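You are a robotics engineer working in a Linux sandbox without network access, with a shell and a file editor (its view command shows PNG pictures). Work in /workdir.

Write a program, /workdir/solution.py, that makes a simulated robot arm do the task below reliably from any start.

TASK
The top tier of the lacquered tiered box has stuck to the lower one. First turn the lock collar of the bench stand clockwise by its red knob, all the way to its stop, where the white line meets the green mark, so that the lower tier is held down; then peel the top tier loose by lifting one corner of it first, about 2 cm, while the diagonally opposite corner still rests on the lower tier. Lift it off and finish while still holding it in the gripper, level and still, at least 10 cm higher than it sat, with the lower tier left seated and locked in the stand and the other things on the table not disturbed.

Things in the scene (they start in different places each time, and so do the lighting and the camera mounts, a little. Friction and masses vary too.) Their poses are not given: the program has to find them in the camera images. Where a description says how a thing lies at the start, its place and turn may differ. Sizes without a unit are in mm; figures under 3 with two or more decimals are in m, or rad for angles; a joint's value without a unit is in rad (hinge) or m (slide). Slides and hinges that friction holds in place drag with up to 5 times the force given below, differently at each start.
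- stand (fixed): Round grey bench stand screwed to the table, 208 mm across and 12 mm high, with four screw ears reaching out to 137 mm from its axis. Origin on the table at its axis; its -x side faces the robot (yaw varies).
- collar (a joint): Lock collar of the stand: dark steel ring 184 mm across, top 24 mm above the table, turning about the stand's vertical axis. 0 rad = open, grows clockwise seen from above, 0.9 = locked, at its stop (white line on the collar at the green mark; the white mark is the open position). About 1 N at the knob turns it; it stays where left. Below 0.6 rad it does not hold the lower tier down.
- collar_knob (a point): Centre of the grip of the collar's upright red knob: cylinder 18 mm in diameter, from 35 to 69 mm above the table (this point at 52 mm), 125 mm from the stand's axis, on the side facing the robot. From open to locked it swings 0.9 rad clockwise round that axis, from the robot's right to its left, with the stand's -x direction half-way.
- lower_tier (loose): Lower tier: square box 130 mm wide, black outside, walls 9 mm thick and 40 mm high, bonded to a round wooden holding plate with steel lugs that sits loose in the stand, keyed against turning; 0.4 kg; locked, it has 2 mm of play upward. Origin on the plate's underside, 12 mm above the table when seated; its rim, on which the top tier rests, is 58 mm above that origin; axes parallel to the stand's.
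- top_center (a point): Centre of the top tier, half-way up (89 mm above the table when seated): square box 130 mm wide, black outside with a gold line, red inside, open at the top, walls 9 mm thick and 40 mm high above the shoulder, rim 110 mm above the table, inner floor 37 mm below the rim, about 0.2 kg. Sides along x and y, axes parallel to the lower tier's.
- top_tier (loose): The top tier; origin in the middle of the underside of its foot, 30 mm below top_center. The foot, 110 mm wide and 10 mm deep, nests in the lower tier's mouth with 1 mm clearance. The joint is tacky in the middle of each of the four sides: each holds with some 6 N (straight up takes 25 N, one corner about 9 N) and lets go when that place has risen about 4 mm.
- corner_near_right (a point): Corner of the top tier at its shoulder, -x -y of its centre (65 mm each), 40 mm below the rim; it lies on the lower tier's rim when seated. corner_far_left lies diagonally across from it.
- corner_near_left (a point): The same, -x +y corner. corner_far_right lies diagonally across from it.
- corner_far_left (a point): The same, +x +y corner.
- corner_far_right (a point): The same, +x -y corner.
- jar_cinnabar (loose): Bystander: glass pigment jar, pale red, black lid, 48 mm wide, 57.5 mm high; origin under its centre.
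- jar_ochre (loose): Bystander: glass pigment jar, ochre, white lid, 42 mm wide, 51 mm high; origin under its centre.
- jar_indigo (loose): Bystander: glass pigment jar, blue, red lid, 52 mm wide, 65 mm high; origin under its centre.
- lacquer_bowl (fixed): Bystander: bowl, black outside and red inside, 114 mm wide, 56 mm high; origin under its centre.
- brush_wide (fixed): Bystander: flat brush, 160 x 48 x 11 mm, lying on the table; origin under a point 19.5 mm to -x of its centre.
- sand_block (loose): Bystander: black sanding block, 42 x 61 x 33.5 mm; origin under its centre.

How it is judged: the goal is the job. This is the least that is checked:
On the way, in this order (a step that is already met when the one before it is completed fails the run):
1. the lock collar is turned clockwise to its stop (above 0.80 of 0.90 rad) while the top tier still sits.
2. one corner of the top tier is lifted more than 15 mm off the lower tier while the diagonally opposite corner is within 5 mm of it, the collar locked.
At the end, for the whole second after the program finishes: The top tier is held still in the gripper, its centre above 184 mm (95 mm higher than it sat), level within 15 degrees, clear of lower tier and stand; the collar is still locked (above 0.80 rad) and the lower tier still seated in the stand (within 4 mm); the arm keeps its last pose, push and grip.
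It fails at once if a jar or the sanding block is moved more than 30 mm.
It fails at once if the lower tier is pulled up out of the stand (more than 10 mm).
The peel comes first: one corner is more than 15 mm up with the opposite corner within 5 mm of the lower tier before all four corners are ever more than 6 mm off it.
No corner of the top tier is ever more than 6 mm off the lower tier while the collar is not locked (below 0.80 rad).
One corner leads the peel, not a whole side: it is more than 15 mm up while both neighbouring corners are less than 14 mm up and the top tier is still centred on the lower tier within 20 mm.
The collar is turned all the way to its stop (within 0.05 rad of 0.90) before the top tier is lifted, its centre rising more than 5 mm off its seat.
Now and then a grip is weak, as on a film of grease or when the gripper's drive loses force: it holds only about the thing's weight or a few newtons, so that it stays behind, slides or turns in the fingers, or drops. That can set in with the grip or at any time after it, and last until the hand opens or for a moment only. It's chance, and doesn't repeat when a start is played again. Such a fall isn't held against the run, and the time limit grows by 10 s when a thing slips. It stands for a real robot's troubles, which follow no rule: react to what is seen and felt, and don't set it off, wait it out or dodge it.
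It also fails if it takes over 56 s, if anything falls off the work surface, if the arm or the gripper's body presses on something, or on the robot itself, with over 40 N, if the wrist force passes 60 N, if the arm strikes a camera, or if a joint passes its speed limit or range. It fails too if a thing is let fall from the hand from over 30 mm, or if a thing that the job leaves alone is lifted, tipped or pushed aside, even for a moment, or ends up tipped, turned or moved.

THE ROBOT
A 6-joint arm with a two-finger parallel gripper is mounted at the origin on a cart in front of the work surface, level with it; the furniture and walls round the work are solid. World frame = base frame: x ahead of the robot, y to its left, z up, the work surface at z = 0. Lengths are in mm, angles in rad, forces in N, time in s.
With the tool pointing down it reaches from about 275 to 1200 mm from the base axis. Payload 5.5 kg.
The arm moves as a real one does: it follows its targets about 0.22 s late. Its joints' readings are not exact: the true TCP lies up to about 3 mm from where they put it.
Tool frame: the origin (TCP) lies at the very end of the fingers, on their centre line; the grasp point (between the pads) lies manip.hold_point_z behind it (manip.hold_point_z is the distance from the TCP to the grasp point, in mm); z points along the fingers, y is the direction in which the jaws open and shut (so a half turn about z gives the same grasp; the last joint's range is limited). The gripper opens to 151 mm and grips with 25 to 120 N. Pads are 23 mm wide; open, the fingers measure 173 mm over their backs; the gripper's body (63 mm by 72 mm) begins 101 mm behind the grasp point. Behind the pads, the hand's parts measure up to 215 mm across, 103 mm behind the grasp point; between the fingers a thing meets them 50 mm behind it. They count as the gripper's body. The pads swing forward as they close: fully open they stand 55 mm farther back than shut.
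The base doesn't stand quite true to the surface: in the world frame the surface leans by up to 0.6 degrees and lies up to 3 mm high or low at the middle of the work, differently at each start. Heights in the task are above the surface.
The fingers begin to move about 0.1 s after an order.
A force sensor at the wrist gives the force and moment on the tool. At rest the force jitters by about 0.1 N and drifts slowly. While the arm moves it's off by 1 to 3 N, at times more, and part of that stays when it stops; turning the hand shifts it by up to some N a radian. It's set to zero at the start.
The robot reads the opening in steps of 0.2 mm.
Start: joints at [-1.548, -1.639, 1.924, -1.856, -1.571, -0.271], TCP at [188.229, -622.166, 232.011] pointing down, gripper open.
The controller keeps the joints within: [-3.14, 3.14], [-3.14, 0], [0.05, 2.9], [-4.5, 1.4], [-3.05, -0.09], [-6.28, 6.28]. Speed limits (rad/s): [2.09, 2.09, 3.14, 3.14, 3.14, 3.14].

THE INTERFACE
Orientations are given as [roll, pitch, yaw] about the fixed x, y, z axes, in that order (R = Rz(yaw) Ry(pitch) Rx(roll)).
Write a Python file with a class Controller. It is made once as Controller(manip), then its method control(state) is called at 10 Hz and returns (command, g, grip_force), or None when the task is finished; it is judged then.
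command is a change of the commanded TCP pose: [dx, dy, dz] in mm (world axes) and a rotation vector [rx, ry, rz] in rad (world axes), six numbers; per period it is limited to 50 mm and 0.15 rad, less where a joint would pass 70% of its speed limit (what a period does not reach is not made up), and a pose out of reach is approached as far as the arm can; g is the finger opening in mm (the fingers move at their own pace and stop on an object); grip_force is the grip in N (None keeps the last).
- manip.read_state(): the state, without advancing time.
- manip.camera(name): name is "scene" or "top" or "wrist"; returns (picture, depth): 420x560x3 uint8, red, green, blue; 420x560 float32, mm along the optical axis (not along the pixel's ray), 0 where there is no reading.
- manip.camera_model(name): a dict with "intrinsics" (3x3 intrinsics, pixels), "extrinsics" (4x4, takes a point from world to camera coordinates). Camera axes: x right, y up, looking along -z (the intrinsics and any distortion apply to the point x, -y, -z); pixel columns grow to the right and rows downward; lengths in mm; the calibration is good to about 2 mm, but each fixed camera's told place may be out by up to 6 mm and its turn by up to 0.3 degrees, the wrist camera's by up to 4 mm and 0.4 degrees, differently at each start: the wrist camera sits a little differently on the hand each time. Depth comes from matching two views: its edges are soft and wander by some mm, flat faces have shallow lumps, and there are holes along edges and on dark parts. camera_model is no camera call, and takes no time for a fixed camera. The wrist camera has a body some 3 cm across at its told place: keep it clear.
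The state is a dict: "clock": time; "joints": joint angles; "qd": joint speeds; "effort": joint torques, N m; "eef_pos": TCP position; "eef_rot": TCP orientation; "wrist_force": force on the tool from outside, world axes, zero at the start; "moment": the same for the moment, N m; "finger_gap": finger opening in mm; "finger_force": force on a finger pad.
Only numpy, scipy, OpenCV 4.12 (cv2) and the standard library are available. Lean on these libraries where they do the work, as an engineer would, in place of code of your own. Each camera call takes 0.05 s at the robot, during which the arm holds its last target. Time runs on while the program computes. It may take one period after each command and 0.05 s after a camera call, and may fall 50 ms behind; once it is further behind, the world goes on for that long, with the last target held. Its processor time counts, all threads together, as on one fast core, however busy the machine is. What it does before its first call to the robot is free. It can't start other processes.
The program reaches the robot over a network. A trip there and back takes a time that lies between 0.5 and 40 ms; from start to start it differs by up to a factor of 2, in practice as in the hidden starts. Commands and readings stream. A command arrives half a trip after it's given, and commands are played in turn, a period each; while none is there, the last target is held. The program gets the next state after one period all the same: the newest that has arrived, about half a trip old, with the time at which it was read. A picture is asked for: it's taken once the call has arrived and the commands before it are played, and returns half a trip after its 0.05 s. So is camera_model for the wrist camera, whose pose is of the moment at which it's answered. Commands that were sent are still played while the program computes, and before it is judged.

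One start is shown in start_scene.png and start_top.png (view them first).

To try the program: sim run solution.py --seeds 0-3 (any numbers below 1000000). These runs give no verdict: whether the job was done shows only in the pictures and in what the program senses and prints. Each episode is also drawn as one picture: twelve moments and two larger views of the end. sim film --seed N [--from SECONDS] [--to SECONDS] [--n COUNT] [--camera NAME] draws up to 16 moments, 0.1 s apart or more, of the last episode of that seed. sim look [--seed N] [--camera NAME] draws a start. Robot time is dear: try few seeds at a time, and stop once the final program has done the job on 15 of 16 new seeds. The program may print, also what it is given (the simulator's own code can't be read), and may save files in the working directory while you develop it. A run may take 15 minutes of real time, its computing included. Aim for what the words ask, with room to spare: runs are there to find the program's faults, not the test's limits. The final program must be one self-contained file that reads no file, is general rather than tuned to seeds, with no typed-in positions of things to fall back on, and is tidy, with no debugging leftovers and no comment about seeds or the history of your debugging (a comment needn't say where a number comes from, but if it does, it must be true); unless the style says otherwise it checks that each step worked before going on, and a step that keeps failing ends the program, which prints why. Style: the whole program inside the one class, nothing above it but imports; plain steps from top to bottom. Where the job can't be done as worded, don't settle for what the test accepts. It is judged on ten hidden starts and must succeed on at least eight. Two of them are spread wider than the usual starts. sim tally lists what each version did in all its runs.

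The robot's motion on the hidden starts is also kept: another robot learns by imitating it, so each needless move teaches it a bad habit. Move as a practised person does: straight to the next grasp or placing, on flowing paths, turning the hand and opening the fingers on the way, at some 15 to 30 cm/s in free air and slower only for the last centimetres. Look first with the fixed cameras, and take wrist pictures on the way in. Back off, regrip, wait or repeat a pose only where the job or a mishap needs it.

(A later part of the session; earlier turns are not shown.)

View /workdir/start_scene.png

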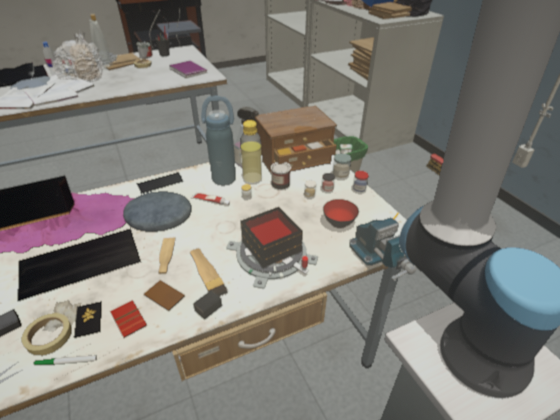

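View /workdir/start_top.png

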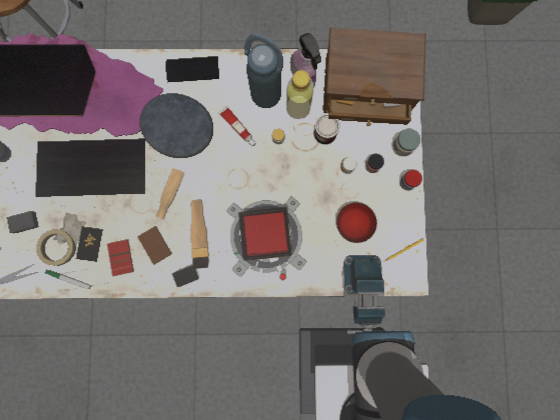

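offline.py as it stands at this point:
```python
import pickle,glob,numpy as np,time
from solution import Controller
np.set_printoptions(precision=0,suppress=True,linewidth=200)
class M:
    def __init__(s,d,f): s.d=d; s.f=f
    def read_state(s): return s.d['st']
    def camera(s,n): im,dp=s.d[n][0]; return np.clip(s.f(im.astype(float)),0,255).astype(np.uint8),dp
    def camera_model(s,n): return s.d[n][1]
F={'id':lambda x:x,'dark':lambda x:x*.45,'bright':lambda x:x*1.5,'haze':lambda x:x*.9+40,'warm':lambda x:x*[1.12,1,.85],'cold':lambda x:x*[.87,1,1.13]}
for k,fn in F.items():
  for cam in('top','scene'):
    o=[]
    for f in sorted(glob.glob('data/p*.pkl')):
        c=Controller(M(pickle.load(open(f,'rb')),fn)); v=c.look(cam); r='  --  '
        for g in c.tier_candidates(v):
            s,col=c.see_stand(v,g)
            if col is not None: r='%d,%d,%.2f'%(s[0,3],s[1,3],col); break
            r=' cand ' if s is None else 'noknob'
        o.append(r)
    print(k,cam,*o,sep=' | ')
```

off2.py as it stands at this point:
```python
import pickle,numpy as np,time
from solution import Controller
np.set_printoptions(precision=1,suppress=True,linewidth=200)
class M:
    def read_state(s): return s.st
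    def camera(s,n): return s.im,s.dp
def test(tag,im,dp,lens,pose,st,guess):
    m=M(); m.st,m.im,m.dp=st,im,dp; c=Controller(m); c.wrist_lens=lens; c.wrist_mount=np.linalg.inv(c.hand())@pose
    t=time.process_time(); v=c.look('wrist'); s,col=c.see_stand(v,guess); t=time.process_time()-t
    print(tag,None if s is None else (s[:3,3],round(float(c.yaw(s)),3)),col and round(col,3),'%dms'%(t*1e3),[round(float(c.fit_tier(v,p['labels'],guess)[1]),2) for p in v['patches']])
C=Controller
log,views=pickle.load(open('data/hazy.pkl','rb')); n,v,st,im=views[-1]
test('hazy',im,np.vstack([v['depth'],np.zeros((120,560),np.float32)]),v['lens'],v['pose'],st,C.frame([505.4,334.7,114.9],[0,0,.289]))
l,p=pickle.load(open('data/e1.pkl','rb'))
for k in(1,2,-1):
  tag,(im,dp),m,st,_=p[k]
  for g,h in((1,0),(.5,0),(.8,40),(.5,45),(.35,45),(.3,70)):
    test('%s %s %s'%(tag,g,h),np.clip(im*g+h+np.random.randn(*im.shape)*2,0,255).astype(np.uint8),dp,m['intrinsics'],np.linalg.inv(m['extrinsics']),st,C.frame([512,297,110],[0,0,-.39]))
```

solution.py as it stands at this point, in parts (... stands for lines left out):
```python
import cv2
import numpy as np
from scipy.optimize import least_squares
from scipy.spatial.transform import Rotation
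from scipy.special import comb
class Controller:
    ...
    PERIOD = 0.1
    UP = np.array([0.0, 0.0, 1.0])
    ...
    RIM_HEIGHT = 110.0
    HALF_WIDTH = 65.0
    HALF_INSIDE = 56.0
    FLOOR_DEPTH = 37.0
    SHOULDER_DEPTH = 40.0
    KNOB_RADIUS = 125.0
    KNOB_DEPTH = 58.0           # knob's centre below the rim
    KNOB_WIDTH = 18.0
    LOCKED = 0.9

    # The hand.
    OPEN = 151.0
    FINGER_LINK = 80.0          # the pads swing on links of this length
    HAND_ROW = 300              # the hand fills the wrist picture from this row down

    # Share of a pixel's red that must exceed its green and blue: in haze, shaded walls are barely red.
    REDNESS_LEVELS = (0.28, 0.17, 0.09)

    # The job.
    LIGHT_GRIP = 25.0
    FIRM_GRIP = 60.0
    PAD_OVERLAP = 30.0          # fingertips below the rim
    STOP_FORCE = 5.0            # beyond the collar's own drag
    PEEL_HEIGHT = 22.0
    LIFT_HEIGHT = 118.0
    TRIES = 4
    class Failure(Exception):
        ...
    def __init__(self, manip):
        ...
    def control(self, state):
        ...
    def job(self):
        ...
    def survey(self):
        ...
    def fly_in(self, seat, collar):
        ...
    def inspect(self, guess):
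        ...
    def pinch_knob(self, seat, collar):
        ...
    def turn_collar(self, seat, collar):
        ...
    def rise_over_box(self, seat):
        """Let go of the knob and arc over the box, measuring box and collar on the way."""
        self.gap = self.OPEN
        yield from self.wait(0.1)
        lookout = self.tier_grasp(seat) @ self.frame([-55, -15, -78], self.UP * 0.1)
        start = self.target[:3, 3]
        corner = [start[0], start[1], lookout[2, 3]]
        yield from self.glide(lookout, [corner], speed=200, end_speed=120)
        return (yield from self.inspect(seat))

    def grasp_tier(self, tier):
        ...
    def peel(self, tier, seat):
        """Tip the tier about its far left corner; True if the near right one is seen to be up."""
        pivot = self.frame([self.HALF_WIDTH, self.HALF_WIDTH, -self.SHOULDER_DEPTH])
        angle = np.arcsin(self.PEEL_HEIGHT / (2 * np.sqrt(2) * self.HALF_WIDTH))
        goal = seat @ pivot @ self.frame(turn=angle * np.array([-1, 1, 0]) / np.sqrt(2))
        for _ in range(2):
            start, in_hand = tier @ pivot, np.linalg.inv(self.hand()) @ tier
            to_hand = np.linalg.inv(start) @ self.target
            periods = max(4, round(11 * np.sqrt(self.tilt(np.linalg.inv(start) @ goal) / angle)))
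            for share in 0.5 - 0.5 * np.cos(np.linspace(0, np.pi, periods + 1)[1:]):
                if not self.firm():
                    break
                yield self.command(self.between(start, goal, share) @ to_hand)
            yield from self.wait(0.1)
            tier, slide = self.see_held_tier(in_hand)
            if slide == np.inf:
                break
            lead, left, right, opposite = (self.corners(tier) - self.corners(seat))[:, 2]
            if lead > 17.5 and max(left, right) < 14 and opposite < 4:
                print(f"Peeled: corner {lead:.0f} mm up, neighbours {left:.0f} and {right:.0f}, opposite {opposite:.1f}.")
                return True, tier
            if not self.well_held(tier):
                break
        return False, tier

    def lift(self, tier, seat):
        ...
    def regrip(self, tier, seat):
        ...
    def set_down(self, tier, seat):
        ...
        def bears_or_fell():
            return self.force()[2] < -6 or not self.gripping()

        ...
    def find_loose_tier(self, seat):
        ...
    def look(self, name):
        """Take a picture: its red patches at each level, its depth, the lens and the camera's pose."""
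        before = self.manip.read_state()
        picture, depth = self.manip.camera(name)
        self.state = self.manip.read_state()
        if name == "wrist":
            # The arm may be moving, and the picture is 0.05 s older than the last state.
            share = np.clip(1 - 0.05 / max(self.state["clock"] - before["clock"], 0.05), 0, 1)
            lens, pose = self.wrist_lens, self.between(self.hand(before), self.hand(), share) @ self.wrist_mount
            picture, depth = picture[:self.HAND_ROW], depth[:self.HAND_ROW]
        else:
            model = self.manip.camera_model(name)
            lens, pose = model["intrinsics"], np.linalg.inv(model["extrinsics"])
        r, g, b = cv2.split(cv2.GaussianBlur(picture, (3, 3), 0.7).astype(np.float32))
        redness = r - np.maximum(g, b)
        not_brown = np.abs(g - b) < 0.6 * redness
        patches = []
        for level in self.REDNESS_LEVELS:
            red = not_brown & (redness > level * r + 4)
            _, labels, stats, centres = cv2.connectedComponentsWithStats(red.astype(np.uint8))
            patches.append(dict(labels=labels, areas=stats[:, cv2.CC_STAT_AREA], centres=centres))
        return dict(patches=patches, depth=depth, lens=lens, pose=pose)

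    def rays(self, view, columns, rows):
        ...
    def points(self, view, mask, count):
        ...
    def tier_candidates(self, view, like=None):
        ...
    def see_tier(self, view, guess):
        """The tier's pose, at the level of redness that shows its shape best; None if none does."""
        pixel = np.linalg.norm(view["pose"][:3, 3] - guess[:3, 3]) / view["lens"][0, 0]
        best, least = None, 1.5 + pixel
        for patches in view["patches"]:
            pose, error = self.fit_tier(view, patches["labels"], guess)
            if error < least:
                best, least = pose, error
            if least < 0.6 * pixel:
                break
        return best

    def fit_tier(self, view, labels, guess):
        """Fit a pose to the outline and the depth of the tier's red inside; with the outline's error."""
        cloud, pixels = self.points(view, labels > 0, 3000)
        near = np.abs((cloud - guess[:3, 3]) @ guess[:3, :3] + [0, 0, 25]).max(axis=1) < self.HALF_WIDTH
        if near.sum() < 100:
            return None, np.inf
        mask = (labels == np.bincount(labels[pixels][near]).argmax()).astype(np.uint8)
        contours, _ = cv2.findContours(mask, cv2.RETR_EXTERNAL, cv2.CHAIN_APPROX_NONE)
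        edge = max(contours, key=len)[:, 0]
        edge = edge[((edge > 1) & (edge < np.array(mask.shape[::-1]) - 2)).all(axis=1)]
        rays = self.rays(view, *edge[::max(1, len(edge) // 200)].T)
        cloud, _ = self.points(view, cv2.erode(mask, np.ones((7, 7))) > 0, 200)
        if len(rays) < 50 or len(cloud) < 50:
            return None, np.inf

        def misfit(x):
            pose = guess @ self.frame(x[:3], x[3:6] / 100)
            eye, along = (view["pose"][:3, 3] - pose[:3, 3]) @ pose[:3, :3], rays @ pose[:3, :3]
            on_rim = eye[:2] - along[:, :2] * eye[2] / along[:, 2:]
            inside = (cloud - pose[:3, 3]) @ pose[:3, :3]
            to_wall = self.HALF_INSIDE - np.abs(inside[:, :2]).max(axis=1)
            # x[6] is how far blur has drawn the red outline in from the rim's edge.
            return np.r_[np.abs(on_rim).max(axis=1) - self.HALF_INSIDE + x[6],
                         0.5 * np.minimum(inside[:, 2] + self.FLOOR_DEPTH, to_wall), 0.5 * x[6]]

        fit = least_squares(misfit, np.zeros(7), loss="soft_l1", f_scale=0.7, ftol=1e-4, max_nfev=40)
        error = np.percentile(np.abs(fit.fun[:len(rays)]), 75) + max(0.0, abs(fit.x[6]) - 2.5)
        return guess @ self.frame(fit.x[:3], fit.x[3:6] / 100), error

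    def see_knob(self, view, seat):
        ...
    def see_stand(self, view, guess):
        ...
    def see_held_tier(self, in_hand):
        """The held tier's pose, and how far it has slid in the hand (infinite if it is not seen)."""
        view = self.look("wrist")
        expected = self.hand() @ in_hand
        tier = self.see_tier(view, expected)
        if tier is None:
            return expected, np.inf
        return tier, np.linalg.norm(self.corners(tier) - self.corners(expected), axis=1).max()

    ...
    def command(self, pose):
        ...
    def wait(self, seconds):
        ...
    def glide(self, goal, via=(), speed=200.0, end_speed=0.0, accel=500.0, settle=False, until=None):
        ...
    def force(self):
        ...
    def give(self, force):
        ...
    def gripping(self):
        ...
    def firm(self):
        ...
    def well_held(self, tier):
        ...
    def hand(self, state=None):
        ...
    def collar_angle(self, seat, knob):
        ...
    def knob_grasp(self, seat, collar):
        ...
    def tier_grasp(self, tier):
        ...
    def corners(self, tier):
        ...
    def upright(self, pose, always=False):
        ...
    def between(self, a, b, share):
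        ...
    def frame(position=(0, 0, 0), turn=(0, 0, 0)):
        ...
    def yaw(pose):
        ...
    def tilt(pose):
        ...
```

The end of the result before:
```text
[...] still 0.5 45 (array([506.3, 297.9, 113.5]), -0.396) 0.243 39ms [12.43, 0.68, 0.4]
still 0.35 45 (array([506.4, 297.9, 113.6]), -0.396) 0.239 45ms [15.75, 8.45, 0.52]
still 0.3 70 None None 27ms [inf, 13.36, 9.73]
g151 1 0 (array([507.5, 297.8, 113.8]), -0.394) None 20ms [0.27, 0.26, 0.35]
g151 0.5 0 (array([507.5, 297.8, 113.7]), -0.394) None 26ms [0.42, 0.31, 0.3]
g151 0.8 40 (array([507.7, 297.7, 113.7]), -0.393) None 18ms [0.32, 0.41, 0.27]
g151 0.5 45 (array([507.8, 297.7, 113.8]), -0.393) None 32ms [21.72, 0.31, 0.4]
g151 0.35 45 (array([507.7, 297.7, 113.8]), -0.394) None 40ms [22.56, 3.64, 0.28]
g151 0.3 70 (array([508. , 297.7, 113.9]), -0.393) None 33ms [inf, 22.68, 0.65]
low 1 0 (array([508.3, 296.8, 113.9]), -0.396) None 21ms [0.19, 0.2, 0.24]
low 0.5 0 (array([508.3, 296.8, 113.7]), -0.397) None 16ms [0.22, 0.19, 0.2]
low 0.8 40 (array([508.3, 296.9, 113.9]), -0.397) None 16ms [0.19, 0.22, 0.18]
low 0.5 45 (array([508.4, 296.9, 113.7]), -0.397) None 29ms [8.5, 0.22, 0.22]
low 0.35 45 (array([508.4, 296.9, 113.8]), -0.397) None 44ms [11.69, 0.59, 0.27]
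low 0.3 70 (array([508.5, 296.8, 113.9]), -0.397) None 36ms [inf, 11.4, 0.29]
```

```bash
cd /workdir; cat >> off2.py <<'E'
import cv2
n,v,st,im=views[-1]
m=M(); m.st,m.im,m.dp=st,im,np.vstack([v['depth'],np.zeros((120,560),np.float32)]); c=Controller(m); c.wrist_lens=v['lens']; c.wrist_mount=np.linalg.inv(c.hand())@v['pose']
w=c.look('wrist'); o=[]
for p in w['patches']:
    T,e=c.fit_tier(w,p['labels'],C.frame([505.4,334.7,114.9],[0,0,.289])); print(T[:3,3],c.yaw(T),c.tilt(T),e)
    a=im[:300,:,::-1].copy(); a[p['labels']>0]=a[p['labels']>0]//2+np.uint8([100,100,0])
    a=cv2.resize(a[:240,70:330],None,fx=2.4,fy=2.4,interpolation=0)
    q=(np.linalg.inv(w['pose'])@T@np.array([[56,56,0,1],[56,-56,0,1],[-56,-56,0,1],[-56,56,0,1]]).T)[:3]; q=w['lens']@(q*[[1],[-1],[-1]]); q=(q[:2]/q[2]).T
    cv2.polylines(a,[((q-[70,0]+.5)*2.4).astype(np.int32)],True,(0,255,0)); o.append(a)
cv2.imwrite('v.png',np.hstack(o))
E
python3 off2.py | tail -3
```

View /workdir/v.png

```text
[511.8 319.4 107.5] 0.28355559114031437 0.009985094835677487 2.8383584318592554
[508.9 321.6 107.6] 0.27895352972615567 0.007752875568932364 1.2326535709539441
[510.7 320.1 107.6] 0.2720730974619536 0.014383856759520352 2.1556882581674888
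```

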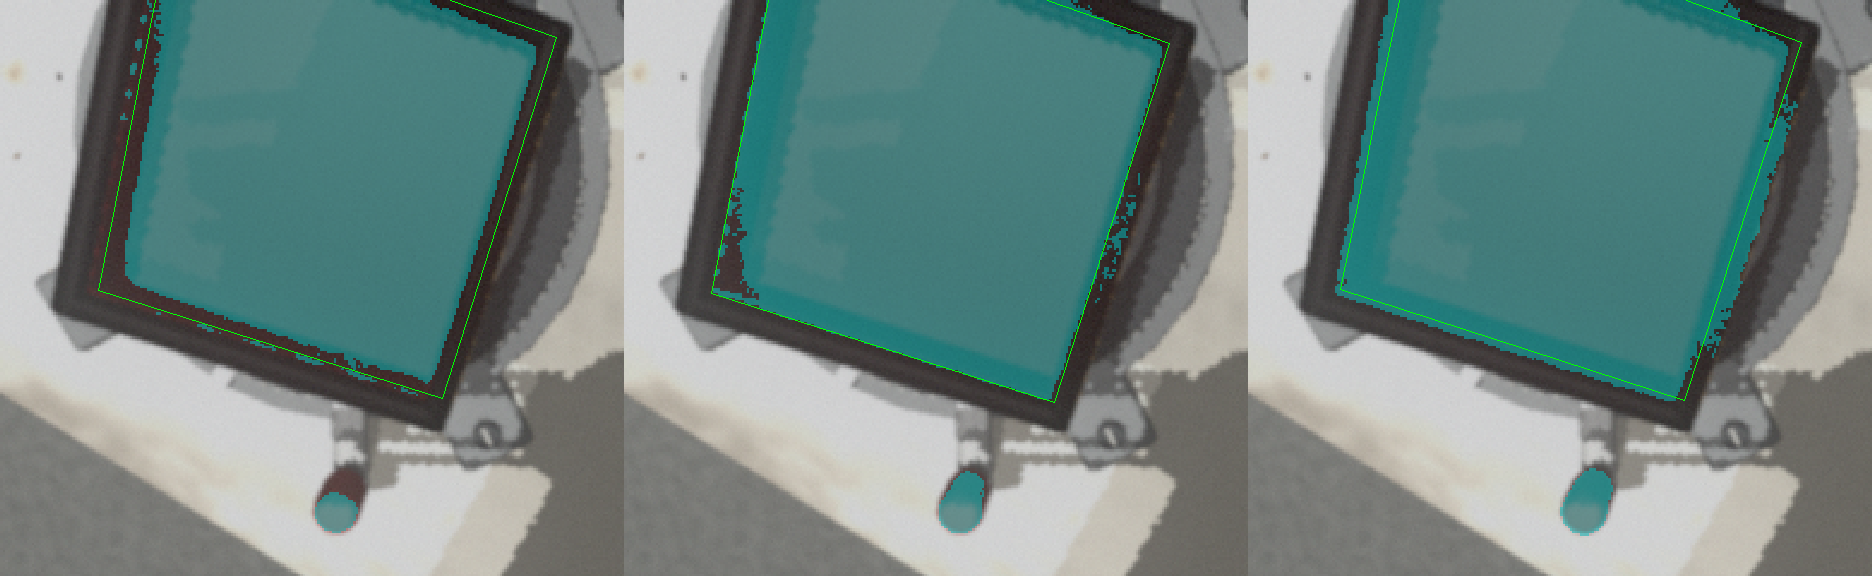

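```bash
cd /workdir; sed -i 's/best, least = None, 1.5 + pixel/best, least = None, 2.5 + pixel/' solution.py; cat solution.py dev_tail.py > dev.py; cat >> dev.py <<'E'
    def fit_tier(s,v,l,g):
        T,e=super().fit_tier(v,l,g); print('     fit',None if T is None else T[:3,3],'%.2f'%e); return T,e
E
sim run dev.py --seeds 103-103
```

```text
seed 103: ran (15.65 s)
  peaks (forces smoothed over 0.04 s; joint_speed as a share of its limit): {'wrist_N': 19.75, 'joint_speed': 0.38}
  printed:
         fit [505.46 334.64 114.25] 0.97
    0.1 stand ([505.5, 334.6, 114.2], np.float64(0.29)) 0.145
         fit [512.16 317.77 107.49] 3.95
         fit [510.4  319.79 107.35] 3.12
         fit [513.51 318.05 107.45] 3.59
    3.7 stand ([510.4, 319.8, 107.3], np.float64(0.268)) 0.196
       stop Fy 18 hand angle 0.925
         fit [503.78 325.03 106.54] 1.86
         fit [504.39 326.39 106.56] 0.42
         fit [504.31 326.04 106.54] 0.88
    8.7 stand ([504.4, 326.4, 106.6], np.float64(0.276)) 0.899
    Collar locked at 0.899 rad.
         fit [509.95 327.02 106.84] 2.06
         fit [511.52 328.14 106.69] 1.21
         fit [514.92 329.31 106.74] 1.22
         fit [511.01 331.87 116.45] 1.73
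         fit [512.53 333.48 116.19] 1.90
         fit [514.93 333.84 116.  ] 2.10
    11.9 slide 3.5 ff 105
    Peeled: corner 21 mm up, neighbours 10 and 10, opposite -0.7.
       peel True [20.8  10.08 10.01 -0.7 ]
         fit [510.95 331.79 224.36] 0.75
         fit [514.11 332.47 224.46] 1.97
         fit [516.6  333.33 224.47] 1.39
    13.7 slide 1.6 ff 105
         fit [510.77 331.68 224.78] 0.74
         fit [513.65 332.3  224.73] 2.32
         fit [516.07 333.35 224.76] 1.61
    14.3 slide 0.4 ff 105
       lift True 118.1 tilt 0.002
    Done: held 118 mm up, 0.1 degrees off level.
    LOG 1799218163_1915
seed 103 drawn, picture: /workdir/pics/film_37_103.png
1 run
```

```bash
cd /workdir; cat > off3.py <<'E'
import pickle,numpy as np,cv2
from solution import Controller as C
np.set_printoptions(precision=1,suppress=True,linewidth=200)
log,views=pickle.load(open('data/hazy.pkl','rb')); n,v,st,im=views[-1]
c=C.__new__(C); g=C.frame([505.4,334.7,114.9],[0,0,.289])
f=cv2.GaussianBlur(im,(3,3),.7).astype(np.float32); o=[]
for sg in (6,12,20,35,60):
  B=cv2.GaussianBlur(f,(0,0),sg); row=[]
  for k in (.08,.15,.22,.3,.4):
    h=np.maximum(f-k*B,0)[:300]; r,gg,b=cv2.split(h); rd=r-np.maximum(gg,b)
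    red=(np.abs(gg-b)<.6*rd)&(rd>.22*r+4)
    T,e=c.fit_tier(v,cv2.connectedComponents(red.astype(np.uint8))[1],g); print(sg,k,T[:3,3],'%.3f %.2f'%(c.yaw(T),e),end=' | ')
    row.append(np.clip(h[:240,70:330,::-1]*2.2,0,255).astype(np.uint8))
  print(); o.append(np.hstack(row))
cv2.imwrite('v.png',np.vstack(o))
E
python3 off3.py
```

View /workdir/v.png

```text
6 0.08 [508.5 319.8 107.5] 0.291 2.97 | 6 0.15 [509.5 319.8 107.5] 0.289 3.36 | 6 0.22 [509.3 319.6 107.5] 0.293 3.77 | 6 0.3 [512.1 319.5 107.4] 0.282 2.87 | 6 0.4 [512.2 319.2 107.5] 0.279 3.17 | 
12 0.08 [508.7 319.6 107.6] 0.290 3.05 | 12 0.15 [509.3 319.7 107.5] 0.291 3.37 | 12 0.22 [508.9 318.4 107.5] 0.310 4.02 | 12 0.3 [512.  319.2 107.4] 0.279 2.89 | 12 0.4 [512.1 319.  107.4] 0.278 3.17 | 
20 0.08 [508.5 319.6 107.6] 0.291 2.97 | 20 0.15 [508.8 319.1 107.5] 0.290 3.37 | 20 0.22 [508.4 318.2 107.6] 0.285 4.33 | 20 0.3 [511.6 319.1 107.5] 0.272 3.36 | 20 0.4 [511.9 319.  107.5] 0.277 3.12 | 
35 0.08 [508.6 319.8 107.5] 0.293 2.52 | 35 0.15 [508.5 319.  107.4] 0.295 3.09 | 35 0.22 [508.9 318.6 107.5] 0.285 4.12 | 35 0.3 [511.2 319.  107.5] 0.274 3.28 | 35 0.4 [511.6 318.9 107.6] 0.274 3.04 | 
60 0.08 [508.5 320.  107.5] 0.293 2.23 | 60 0.15 [508.3 319.2 107.5] 0.293 2.48 | 60 0.22 [507.8 318.6 107.5] 0.301 2.53 | 60 0.3 [507.4 318.2 107.5] 0.284 2.68 | 60 0.4 [507.2 318.1 107.5] 0.286 2.86 |
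```

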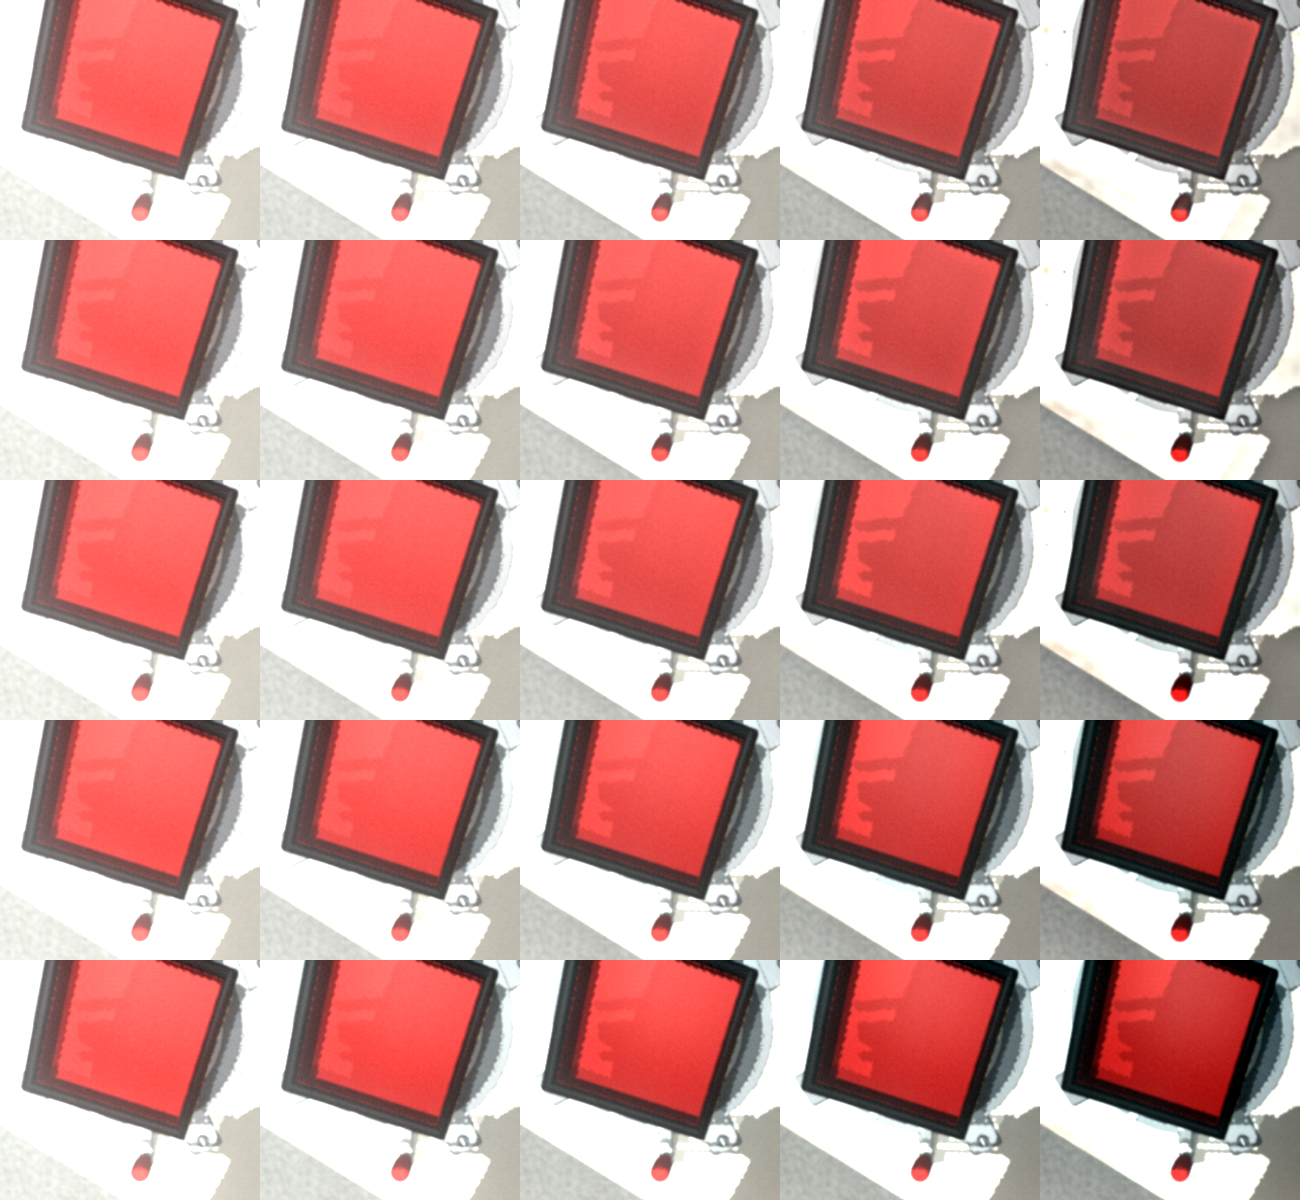

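```bash
cd /workdir; cat > e6.py <<'E'
exec(open('ed.py').read())
rep('''    # Share of a pixel's red that must exceed its green and blue: in haze, shaded walls are barely red.
    REDNESS_LEVELS = (0.28, 0.17, 0.09)
''','''    # How red a pixel must be, and whether the tier's inner walls are then taken to count
    # as red: shaded and seen through haze, they may have next to no colour.
    RED_LEVELS = ((0.28, True), (0.42, False), (0.17, True), (0.09, True))
''')
rep('for level in self.REDNESS_LEVELS','for level, walls in self.RED_LEVELS')
rep('centres=centres))','centres=centres, walls=walls))')
rep('self.fit_tier(view, patches["labels"], guess)','self.fit_tier(view, patches, guess)')
rep('def fit_tier(self, view, labels, guess)','def fit_tier(self, view, patches, guess)')
rep('''        cloud, pixels = self.points(view, labels > 0''','''        labels = patches["labels"]
        edge_depths = (0.0,) if patches["walls"] else (0.0, self.FLOOR_DEPTH)
        cloud, pixels = self.points(view, labels > 0''')
rep('''            on_rim = eye[:2] - along[:, :2] * eye[2] / along[:, 2:]
''','''            crossings = np.hstack([eye[:2] - along[:, :2] * (eye[2] + depth) / along[:, 2:] for depth in edge_depths])
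''')
rep('np.abs(on_rim)','np.abs(crossings)')
rep("in from the rim's edge","in from the true edge")
open('solution.py','w').write(s)
E
python3 e6.py; sed -i "s/c.fit_tier(v,p\['labels'\]/c.fit_tier(v,p/; s/c.fit_tier(w,p\['labels'\]/c.fit_tier(w,p/" off2.py; OMP_NUM_THREADS=1 python3 off2.py; python3 offline.py | grep top
cat solution.py dev_tail.py > dev.py; cat >> dev.py <<'E'
    def fit_tier(s,v,l,g):
        T,e=super().fit_tier(v,l,g); print('     fit',None if T is None else T[:3,3],'%.2f'%e); return T,e
E
sim run dev.py --seeds 103-103
```

```text
hazy (array([507.8, 323.7, 107.5]), 0.285) 0.169 60ms [2.84, 0.59, 1.23, 2.16]
still 1 0 (array([506.2, 297.9, 113.5]), -0.395) 0.246 19ms [0.33, 3.0, 0.33, 0.36]
still 0.5 0 (array([506.3, 297.9, 113.6]), -0.395) 0.246 16ms [0.38, 2.64, 0.37, 0.34]
still 0.8 40 (array([506.3, 297.9, 113.6]), -0.395) 0.245 36ms [0.72, 8.76, 0.39, 0.39]
still 0.5 45 (array([506.3, 297.9, 113.5]), -0.395) 0.244 41ms [12.44, inf, 0.76, 0.42]
still 0.35 45 (array([506.5, 297.9, 113.5]), -0.396) 0.239 44ms [15.32, inf, 7.79, 0.6]
still 0.3 70 None None 28ms [inf, inf, 13.25, 7.91]
g151 1 0 (array([507.5, 297.8, 113.8]), -0.393) None 20ms [0.26, 4.78, 0.29, 0.37]
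g151 0.5 0 (array([507.5, 297.8, 113.8]), -0.394) None 45ms [0.41, 4.39, 0.29, 0.27]
g151 0.8 40 (array([507.8, 297.8, 113.7]), -0.395) None 20ms [0.36, 2.49, 0.39, 0.28]
g151 0.5 45 (array([507.7, 297.8, 113.6]), -0.393) None 32ms [21.3, inf, 0.31, 0.4]
g151 0.35 45 (array([507.7, 297.7, 113.8]), -0.394) None 35ms [22.43, inf, 3.97, 0.28]
g151 0.3 70 (array([507.9, 297.6, 113.8]), -0.392) None 31ms [inf, inf, 24.5, 0.63]
low 1 0 (array([508.3, 296.8, 113.9]), -0.396) None 22ms [0.19, 6.66, 0.18, 0.25]
low 0.5 0 (array([508.3, 296.9, 113.8]), -0.396) None 21ms [0.22, 6.43, 0.19, 0.2]
low 0.8 40 (array([508.3, 296.9, 113.8]), -0.397) None 21ms [0.19, 10.48, 0.21, 0.19]
low 0.5 45 (array([508.3, 296.9, 113.8]), -0.398) None 64ms [8.76, 18.22, 0.22, 0.22]
low 0.35 45 (array([508.4, 296.9, 113.8]), -0.398) None 43ms [11.48, inf, 0.57, 0.27]
low 0.3 70 (array([508.4, 296.8, 113.8]), -0.396) None 38ms [inf, inf, 11.56, 0.31]
[511.8 319.4 107.5] 0.28355559114031437 0.009985094835677487 2.8383584318592554
[507.8 323.7 107.5] 0.28544134662872933 0.021544593368469554 0.5876069630602101
[508.9 321.6 107.6] 0.27895352972615567 0.007752875568932364 1.2326535709539441
[510.7 320.1 107.6] 0.2720730974619536 0.014383856759520352 2.1556882581674888
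id | top | 511,297,0.25 | 523,267,0.18 | 488,255,0.11 | 589,266,0.22 | 587,174,0.27 | 627,229,0.20 | 496,311,0.03 | 573,327,0.10
dark | top | 511,296,0.25 | 523,267,0.18 | 488,255,0.12 | 589,266,0.22 | 587,174,0.26 | 626,229,0.20 | 495,310,0.03 | 573,327,0.09
bright | top | 511,297,0.25 | 523,267,0.18 | 488,255,0.11 | 589,265,0.22 | 587,174,0.26 | 627,229,0.20 | 496,311,0.03 | 573,327,0.10
haze | top | 511,296,0.25 | 523,266,0.18 | 488,255,0.12 | 589,266,0.21 | 587,174,0.26 | 626,229,0.20 | 496,311,0.03 | 572,327,0.10
warm | top | 511,297,0.25 | 523,267,0.17 | 488,255,0.12 | 589,265,0.22 | 587,174,0.26 | 626,229,0.20 | 496,311,0.03 | 573,327,0.10
cold | top | 511,297,0.25 | 523,267,0.18 | 488,255,0.12 | 589,265,0.21 | 587,174,0.26 | 627,229,0.20 | 496,311,0.03 | 573,327,0.10
seed 103: ran (15.5 s, 0.05 s of it while the program computed)
  peaks (forces smoothed over 0.04 s; joint_speed as a share of its limit): {'wrist_N': 21.26, 'joint_speed': 0.38}
  printed:
         fit [505.46 334.64 114.25] 0.97
    0.1 stand ([505.5, 334.6, 114.2], np.float64(0.29)) 0.145
         fit [512.16 317.77 107.49] 3.95
         fit [508.13 322.99 107.51] 0.45
    3.7 stand ([508.1, 323.0, 107.5], np.float64(0.281)) 0.177
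       stop Fy 20 hand angle 0.917
         fit [503.8  325.41 106.47] 1.62
         fit [505.29 322.61 106.62] 3.41
         fit [504.09 326.43 106.57] 0.36
         fit [503.78 326.14 106.52] 0.90
    8.6 stand ([504.1, 326.4, 106.6], np.float64(0.279)) 0.901
    Collar locked at 0.901 rad.
         fit [510.39 327.33 106.78] 2.26
         fit [500.77 323.18 107.09] 6.25
         fit [511.69 328.29 106.84] 0.97
         fit [514.98 329.26 106.78] 1.31
         fit [511.23 332.06 116.7 ] 2.17
         fit [505.71 331.08 117.16] 2.22
         fit [511.98 333.16 116.17] 1.38
         fit [513.46 333.4  116.16] 2.54
    11.8 slide 5.8 ff 105
    Peeled: corner 20 mm up, neighbours 9 and 11, opposite -0.9.
       peel True [20.09  8.65 10.52 -0.91]
         fit [511.28 332.07 224.75] 1.07
         fit [504.29 330.4  224.96] 4.04
         fit [514.52 332.78 224.7 ] 3.28
         fit [515.98 333.36 224.62] 1.91
    13.6 slide 4.9 ff 105
         fit [511.08 331.93 224.76] 1.12
         fit [504.75 330.84 225.03] 3.08
         fit [514.36 332.72 224.74] 2.84
         fit [516.13 333.37 224.67] 1.58
    14.1 slide 0.8 ff 105
       lift True 117.9 tilt 0.003
    Done: held 118 mm up, 0.2 degrees off level.
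    LOG 1799218246_1996
seed 103 drawn, picture: /workdir/pics/film_38_103.png
1 run
```

```bash
cd /workdir; cat > e7.py <<'E'
exec(open('ed.py').read())
a=s.index('        pivot = self.frame([self.HALF'); b=s.index('            yield from self.wait(0.1)\n            tier, slide')
s=s[:a]+'''        angle = np.arcsin(self.PEEL_HEIGHT / (2 * np.sqrt(2) * self.HALF_WIDTH))
        tipped = seat @ self.frame(turn=angle * np.array([-1, 1, 0]) / np.sqrt(2))
        for _ in range(2):
            start, in_hand = self.target, np.linalg.inv(self.hand()) @ tier
            pivot, turn = self.corners(tier)[3], np.cross(tier[:3, 2], tipped[:3, 2])
            periods = max(4, round(11 * np.sqrt(np.linalg.norm(turn) / angle)))
            for share in 0.5 - 0.5 * np.cos(np.linspace(0, np.pi, periods + 1)[1:]):
                if not self.firm():
                    break
                yield self.command(self.frame(pivot, share * turn) @ self.frame(-pivot) @ start)
'''+s[b:]
rep('np.linalg.norm(self.corners(tier) - self.corners(expected), axis=1).max()','np.abs((self.corners(tier) - self.corners(expected)) @ tier[:3, 2]).max()')
rep("and how far it has slid in the hand (infinite if it is not seen)","and how far a corner has slid along the fingers (infinite if unseen)")
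rep('self.force()[2] < -6 or','np.linalg.norm(self.force()) > 7 or')
open('solution.py','w').write(s)
E
python3 e7.py; awk 'length>120{print FILENAME": "FNR": "length}' solution.py; sim run solution.py --seeds 200-207 | grep -v drawn
```

```text
solution.py: 99: 126
solution.py: 236: 122
solution.py: 275: 122
solution.py: 332: 121
seed 200: ran (14.58 s)
  peaks (forces smoothed over 0.04 s; joint_speed as a share of its limit): {'wrist_N': 28.47, 'joint_speed': 0.35}
  printed:
    Collar locked at 0.900 rad.
    Peeled: corner 20 mm up, neighbours 10 and 10, opposite -0.8.
    Done: held 118 mm up, 0.2 degrees off level.
seed 201: ran (14.29 s)
  peaks (forces smoothed over 0.04 s; joint_speed as a share of its limit): {'wrist_N': 21.75, 'joint_speed': 0.37}
  printed:
    Collar locked at 0.899 rad.
    Peeled: corner 20 mm up, neighbours 9 and 10, opposite -0.5.
    Done: held 118 mm up, 0.2 degrees off level.
seed 202: ran (14.87 s)
  peaks (forces smoothed over 0.04 s; joint_speed as a share of its limit): {'wrist_N': 27.17, 'joint_speed': 0.39}
  printed:
    Collar locked at 0.897 rad.
    Peeled: corner 20 mm up, neighbours 10 and 10, opposite -0.1.
    Done: held 118 mm up, 0.5 degrees off level.
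seed 203: ran (14.5 s)
  peaks (forces smoothed over 0.04 s; joint_speed as a share of its limit): {'wrist_N': 30.4, 'joint_speed': 0.37}
  printed:
    Collar locked at 0.895 rad.
    Peeled: corner 20 mm up, neighbours 9 and 10, opposite -0.7.
    Done: held 118 mm up, 0.4 degrees off level.
seed 204: ran (14.7 s)
  peaks (forces smoothed over 0.04 s; joint_speed as a share of its limit): {'wrist_N': 30.11, 'joint_speed': 0.36}
  printed:
    Collar locked at 0.897 rad.
    Peeled: corner 20 mm up, neighbours 10 and 9, opposite -0.6.
    Done: held 118 mm up, 0.2 degrees off level.
seed 205: ran (15.96 s)
  peaks (forces smoothed over 0.04 s; joint_speed as a share of its limit): {'wrist_N': 20.63, 'joint_speed': 0.37}
  printed:
    Collar locked at 0.896 rad.
    The tier is not firmly in the hand; closing it again.
    Peeled: corner 20 mm up, neighbours 9 and 10, opposite -1.0.
    Done: held 118 mm up, 0.3 degrees off level.
seed 206: ran (14.27 s)
  peaks (forces smoothed over 0.04 s; joint_speed as a share of its limit): {'wrist_N': 22.51, 'joint_speed': 0.36}
  printed:
    Collar locked at 0.899 rad.
    Peeled: corner 20 mm up, neighbours 10 and 9, opposite -0.5.
    Done: held 118 mm up, 0.6 degrees off level.
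seed 207: ran (14.19 s)
  peaks (forces smoothed over 0.04 s; joint_speed as a share of its limit): {'wrist_N': 18.17, 'joint_speed': 0.37}
  printed:
    Collar locked at 0.896 rad.
    Peeled: corner 20 mm up, neighbours 9 and 10, opposite -0.7.
    Done: held 118 mm up, 0.4 degrees off level.
8 run
```

```bash
cd /workdir; sim run solution.py --seeds 208-215 | grep -v drawn; ls pics | tail -3; sim film --seed 203 --from 9.3 --to 13.5 --n 12 --camera scene
```

```text
seed 208: ran (14.46 s)
  peaks (forces smoothed over 0.04 s; joint_speed as a share of its limit): {'wrist_N': 20.13, 'joint_speed': 0.37}
  printed:
    Collar locked at 0.899 rad.
    Peeled: corner 20 mm up, neighbours 10 and 10, opposite -0.5.
    Done: held 118 mm up, 0.3 degrees off level.
seed 209: ran (14.3 s)
  peaks (forces smoothed over 0.04 s; joint_speed as a share of its limit): {'wrist_N': 19.97, 'joint_speed': 0.38}
  printed:
    Collar locked at 0.895 rad.
    Peeled: corner 20 mm up, neighbours 10 and 10, opposite -0.9.
    Done: held 118 mm up, 0.1 degrees off level.
seed 210: ran (15.17 s)
  peaks (forces smoothed over 0.04 s; joint_speed as a share of its limit): {'wrist_N': 18.71, 'joint_speed': 0.39}
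  printed:
    Collar locked at 0.896 rad.
    Peeled: corner 22 mm up, neighbours 11 and 11, opposite -0.5.
    Done: held 118 mm up, 0.2 degrees off level.
seed 211: ran (14.22 s)
  peaks (forces smoothed over 0.04 s; joint_speed as a share of its limit): {'wrist_N': 23.82, 'joint_speed': 0.38}
  printed:
    Collar locked at 0.897 rad.
    Peeled: corner 20 mm up, neighbours 9 and 10, opposite -0.6.
    Done: held 118 mm up, 0.4 degrees off level.
seed 212: ran (14.77 s)
  peaks (forces smoothed over 0.04 s; joint_speed as a share of its limit): {'wrist_N': 24.59, 'joint_speed': 0.37}
  printed:
    Collar locked at 0.895 rad.
    Peeled: corner 20 mm up, neighbours 9 and 10, opposite -0.1.
    Done: held 118 mm up, 0.4 degrees off level.
seed 213: ran (14.27 s)
  peaks (forces smoothed over 0.04 s; joint_speed as a share of its limit): {'wrist_N': 22.4, 'joint_speed': 0.39}
  printed:
    Collar locked at 0.900 rad.
    Peeled: corner 20 mm up, neighbours 10 and 10, opposite -0.2.
    Done: held 118 mm up, 0.2 degrees off level.
seed 214: ran (14.46 s)
  peaks (forces smoothed over 0.04 s; joint_speed as a share of its limit): {'wrist_N': 18.35, 'joint_speed': 0.37}
  printed:
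    Collar locked at 0.899 rad.
    Peeled: corner 20 mm up, neighbours 9 and 10, opposite -0.6.
    Done: held 118 mm up, 0.2 degrees off level.
seed 215: ran (14.85 s)
  peaks (forces smoothed over 0.04 s; joint_speed as a share of its limit): {'wrist_N': 21.96, 'joint_speed': 0.38}
  printed:
    Collar locked at 0.896 rad.
    Peeled: corner 20 mm up, neighbours 9 and 10, opposite -0.3.
    Done: held 118 mm up, 0.3 degrees off level.
8 run
film_54_215.png
film_9_0.png
part_0_0.png
picture: /workdir/pics/part_1_203.png
```

```bash
cd /workdir; python3 -c "
import cv2,glob,numpy as np
o=[]
for s in range(200,216):
    a=cv2.imread(glob.glob('pics/film_*_%d.png'%s)[0]); o.append(np.hstack([cv2.resize(x,None,fx=1.5,fy=1.5) for x in (a[50:190,80:225],a[500:640,980:1125])]))
cv2.imwrite('v.png',np.vstack([np.hstack(o[i:i+4]) for i in range(0,16,4)]))"; sim tally | tail -25
```

View /workdir/v.png

View /workdir/pics/part_1_203.png

```text
versions 1-6: 20 runs
version 7, fb.py: 1 runs, on seeds 11; peak wrist force 0 N, highest fall 0 mm, largest shift of a thing to be left alone 0 mm
version 8, fc.py: 1 runs, on seeds 12; peak wrist force 0 N, highest fall 0 mm, largest shift of a thing to be left alone 0 mm
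version 9, fa.py: 1 runs, on seeds 10; peak wrist force 21 N, highest fall 0 mm, largest shift of a thing to be left alone 0 mm
version 10, fa.py: 1 runs, on seeds 10; peak wrist force 21 N, highest fall 0 mm, largest shift of a thing to be left alone 0 mm
version 11, fb.py: 1 runs, on seeds 11; peak wrist force 24 N, highest fall 36 mm, largest shift of a thing to be left alone 0 mm
version 12, fc.py: 1 runs, on seeds 12; peak wrist force 27 N, highest fall 69 mm, largest shift of a thing to be left alone 0 mm
version 13, fk.py: 1 runs, on seeds 13; peak wrist force 30 N, highest fall 0 mm, largest shift of a thing to be left alone 0 mm
version 14, solution.py: 8 runs, on seeds 100-107; peak wrist force 26 N, highest fall 0 mm, largest shift of a thing to be left alone 0 mm
version 15, dev.py: 1 runs, on seeds 103; peak wrist force 2 N, highest fall 0 mm, largest shift of a thing to be left alone 0 mm
version 16, dev.py: 1 runs, on seeds 103; peak wrist force 20 N, highest fall 0 mm, largest shift of a thing to be left alone 0 mm
version 17, dev.py: 1 runs, on seeds 103; peak wrist force 21 N, highest fall 0 mm, largest shift of a thing to be left alone 0 mm
version 18, solution.py as it stands: 16 runs, on seeds 200-215; peak wrist force 30 N, highest fall 0 mm, largest shift of a thing to be left alone 0 mm
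```

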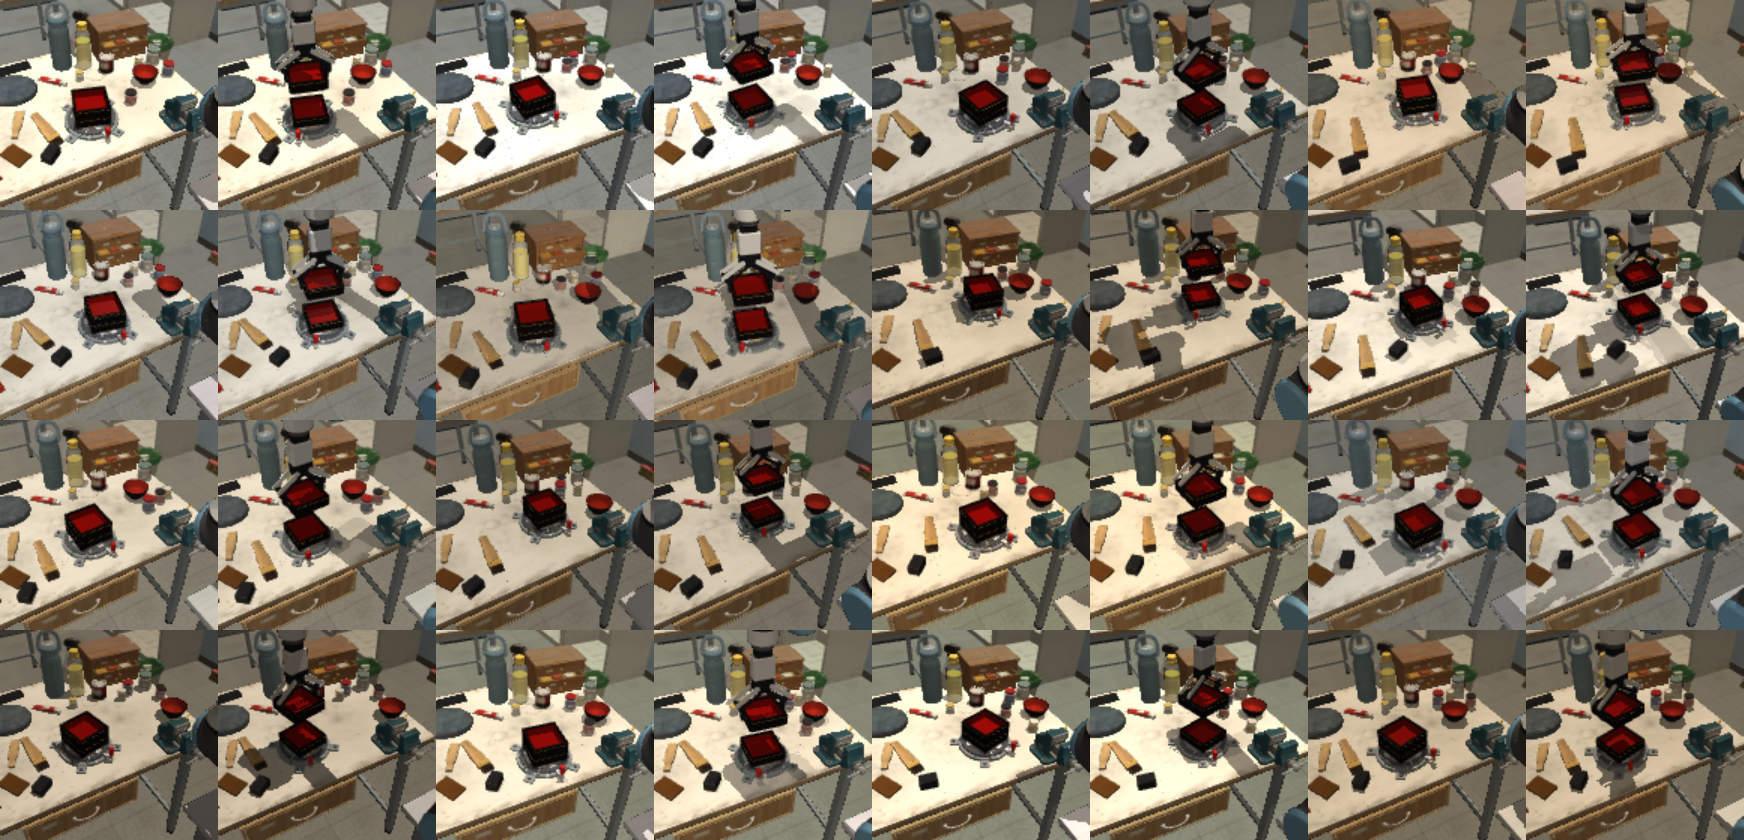

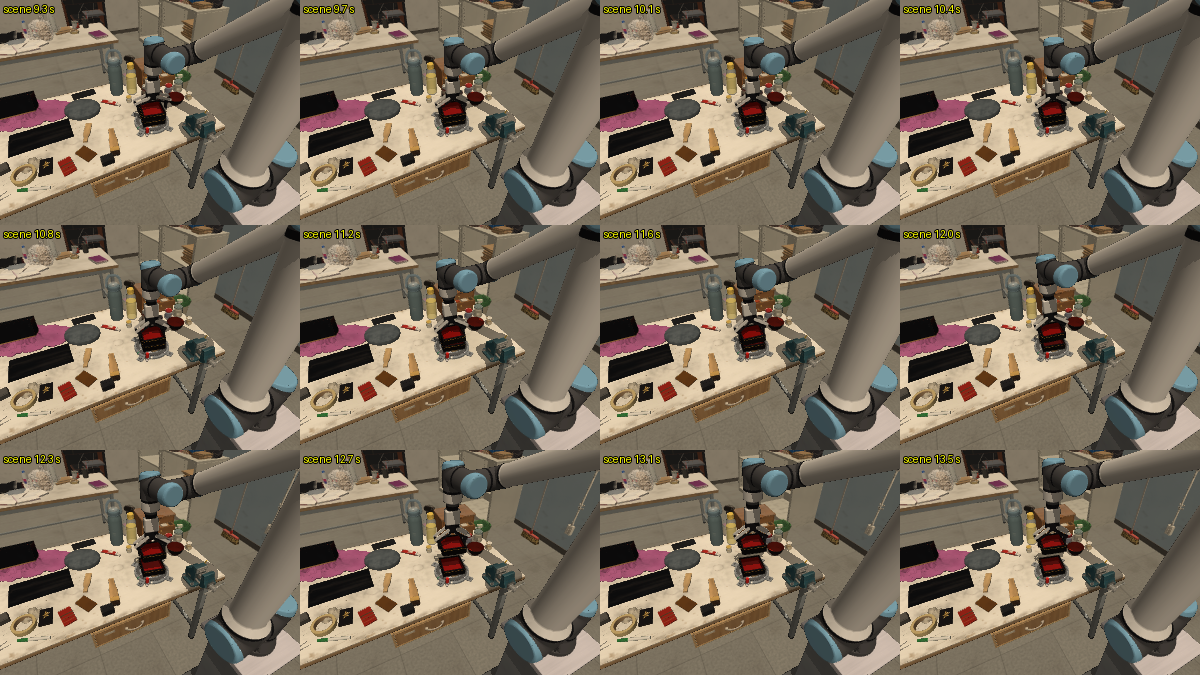

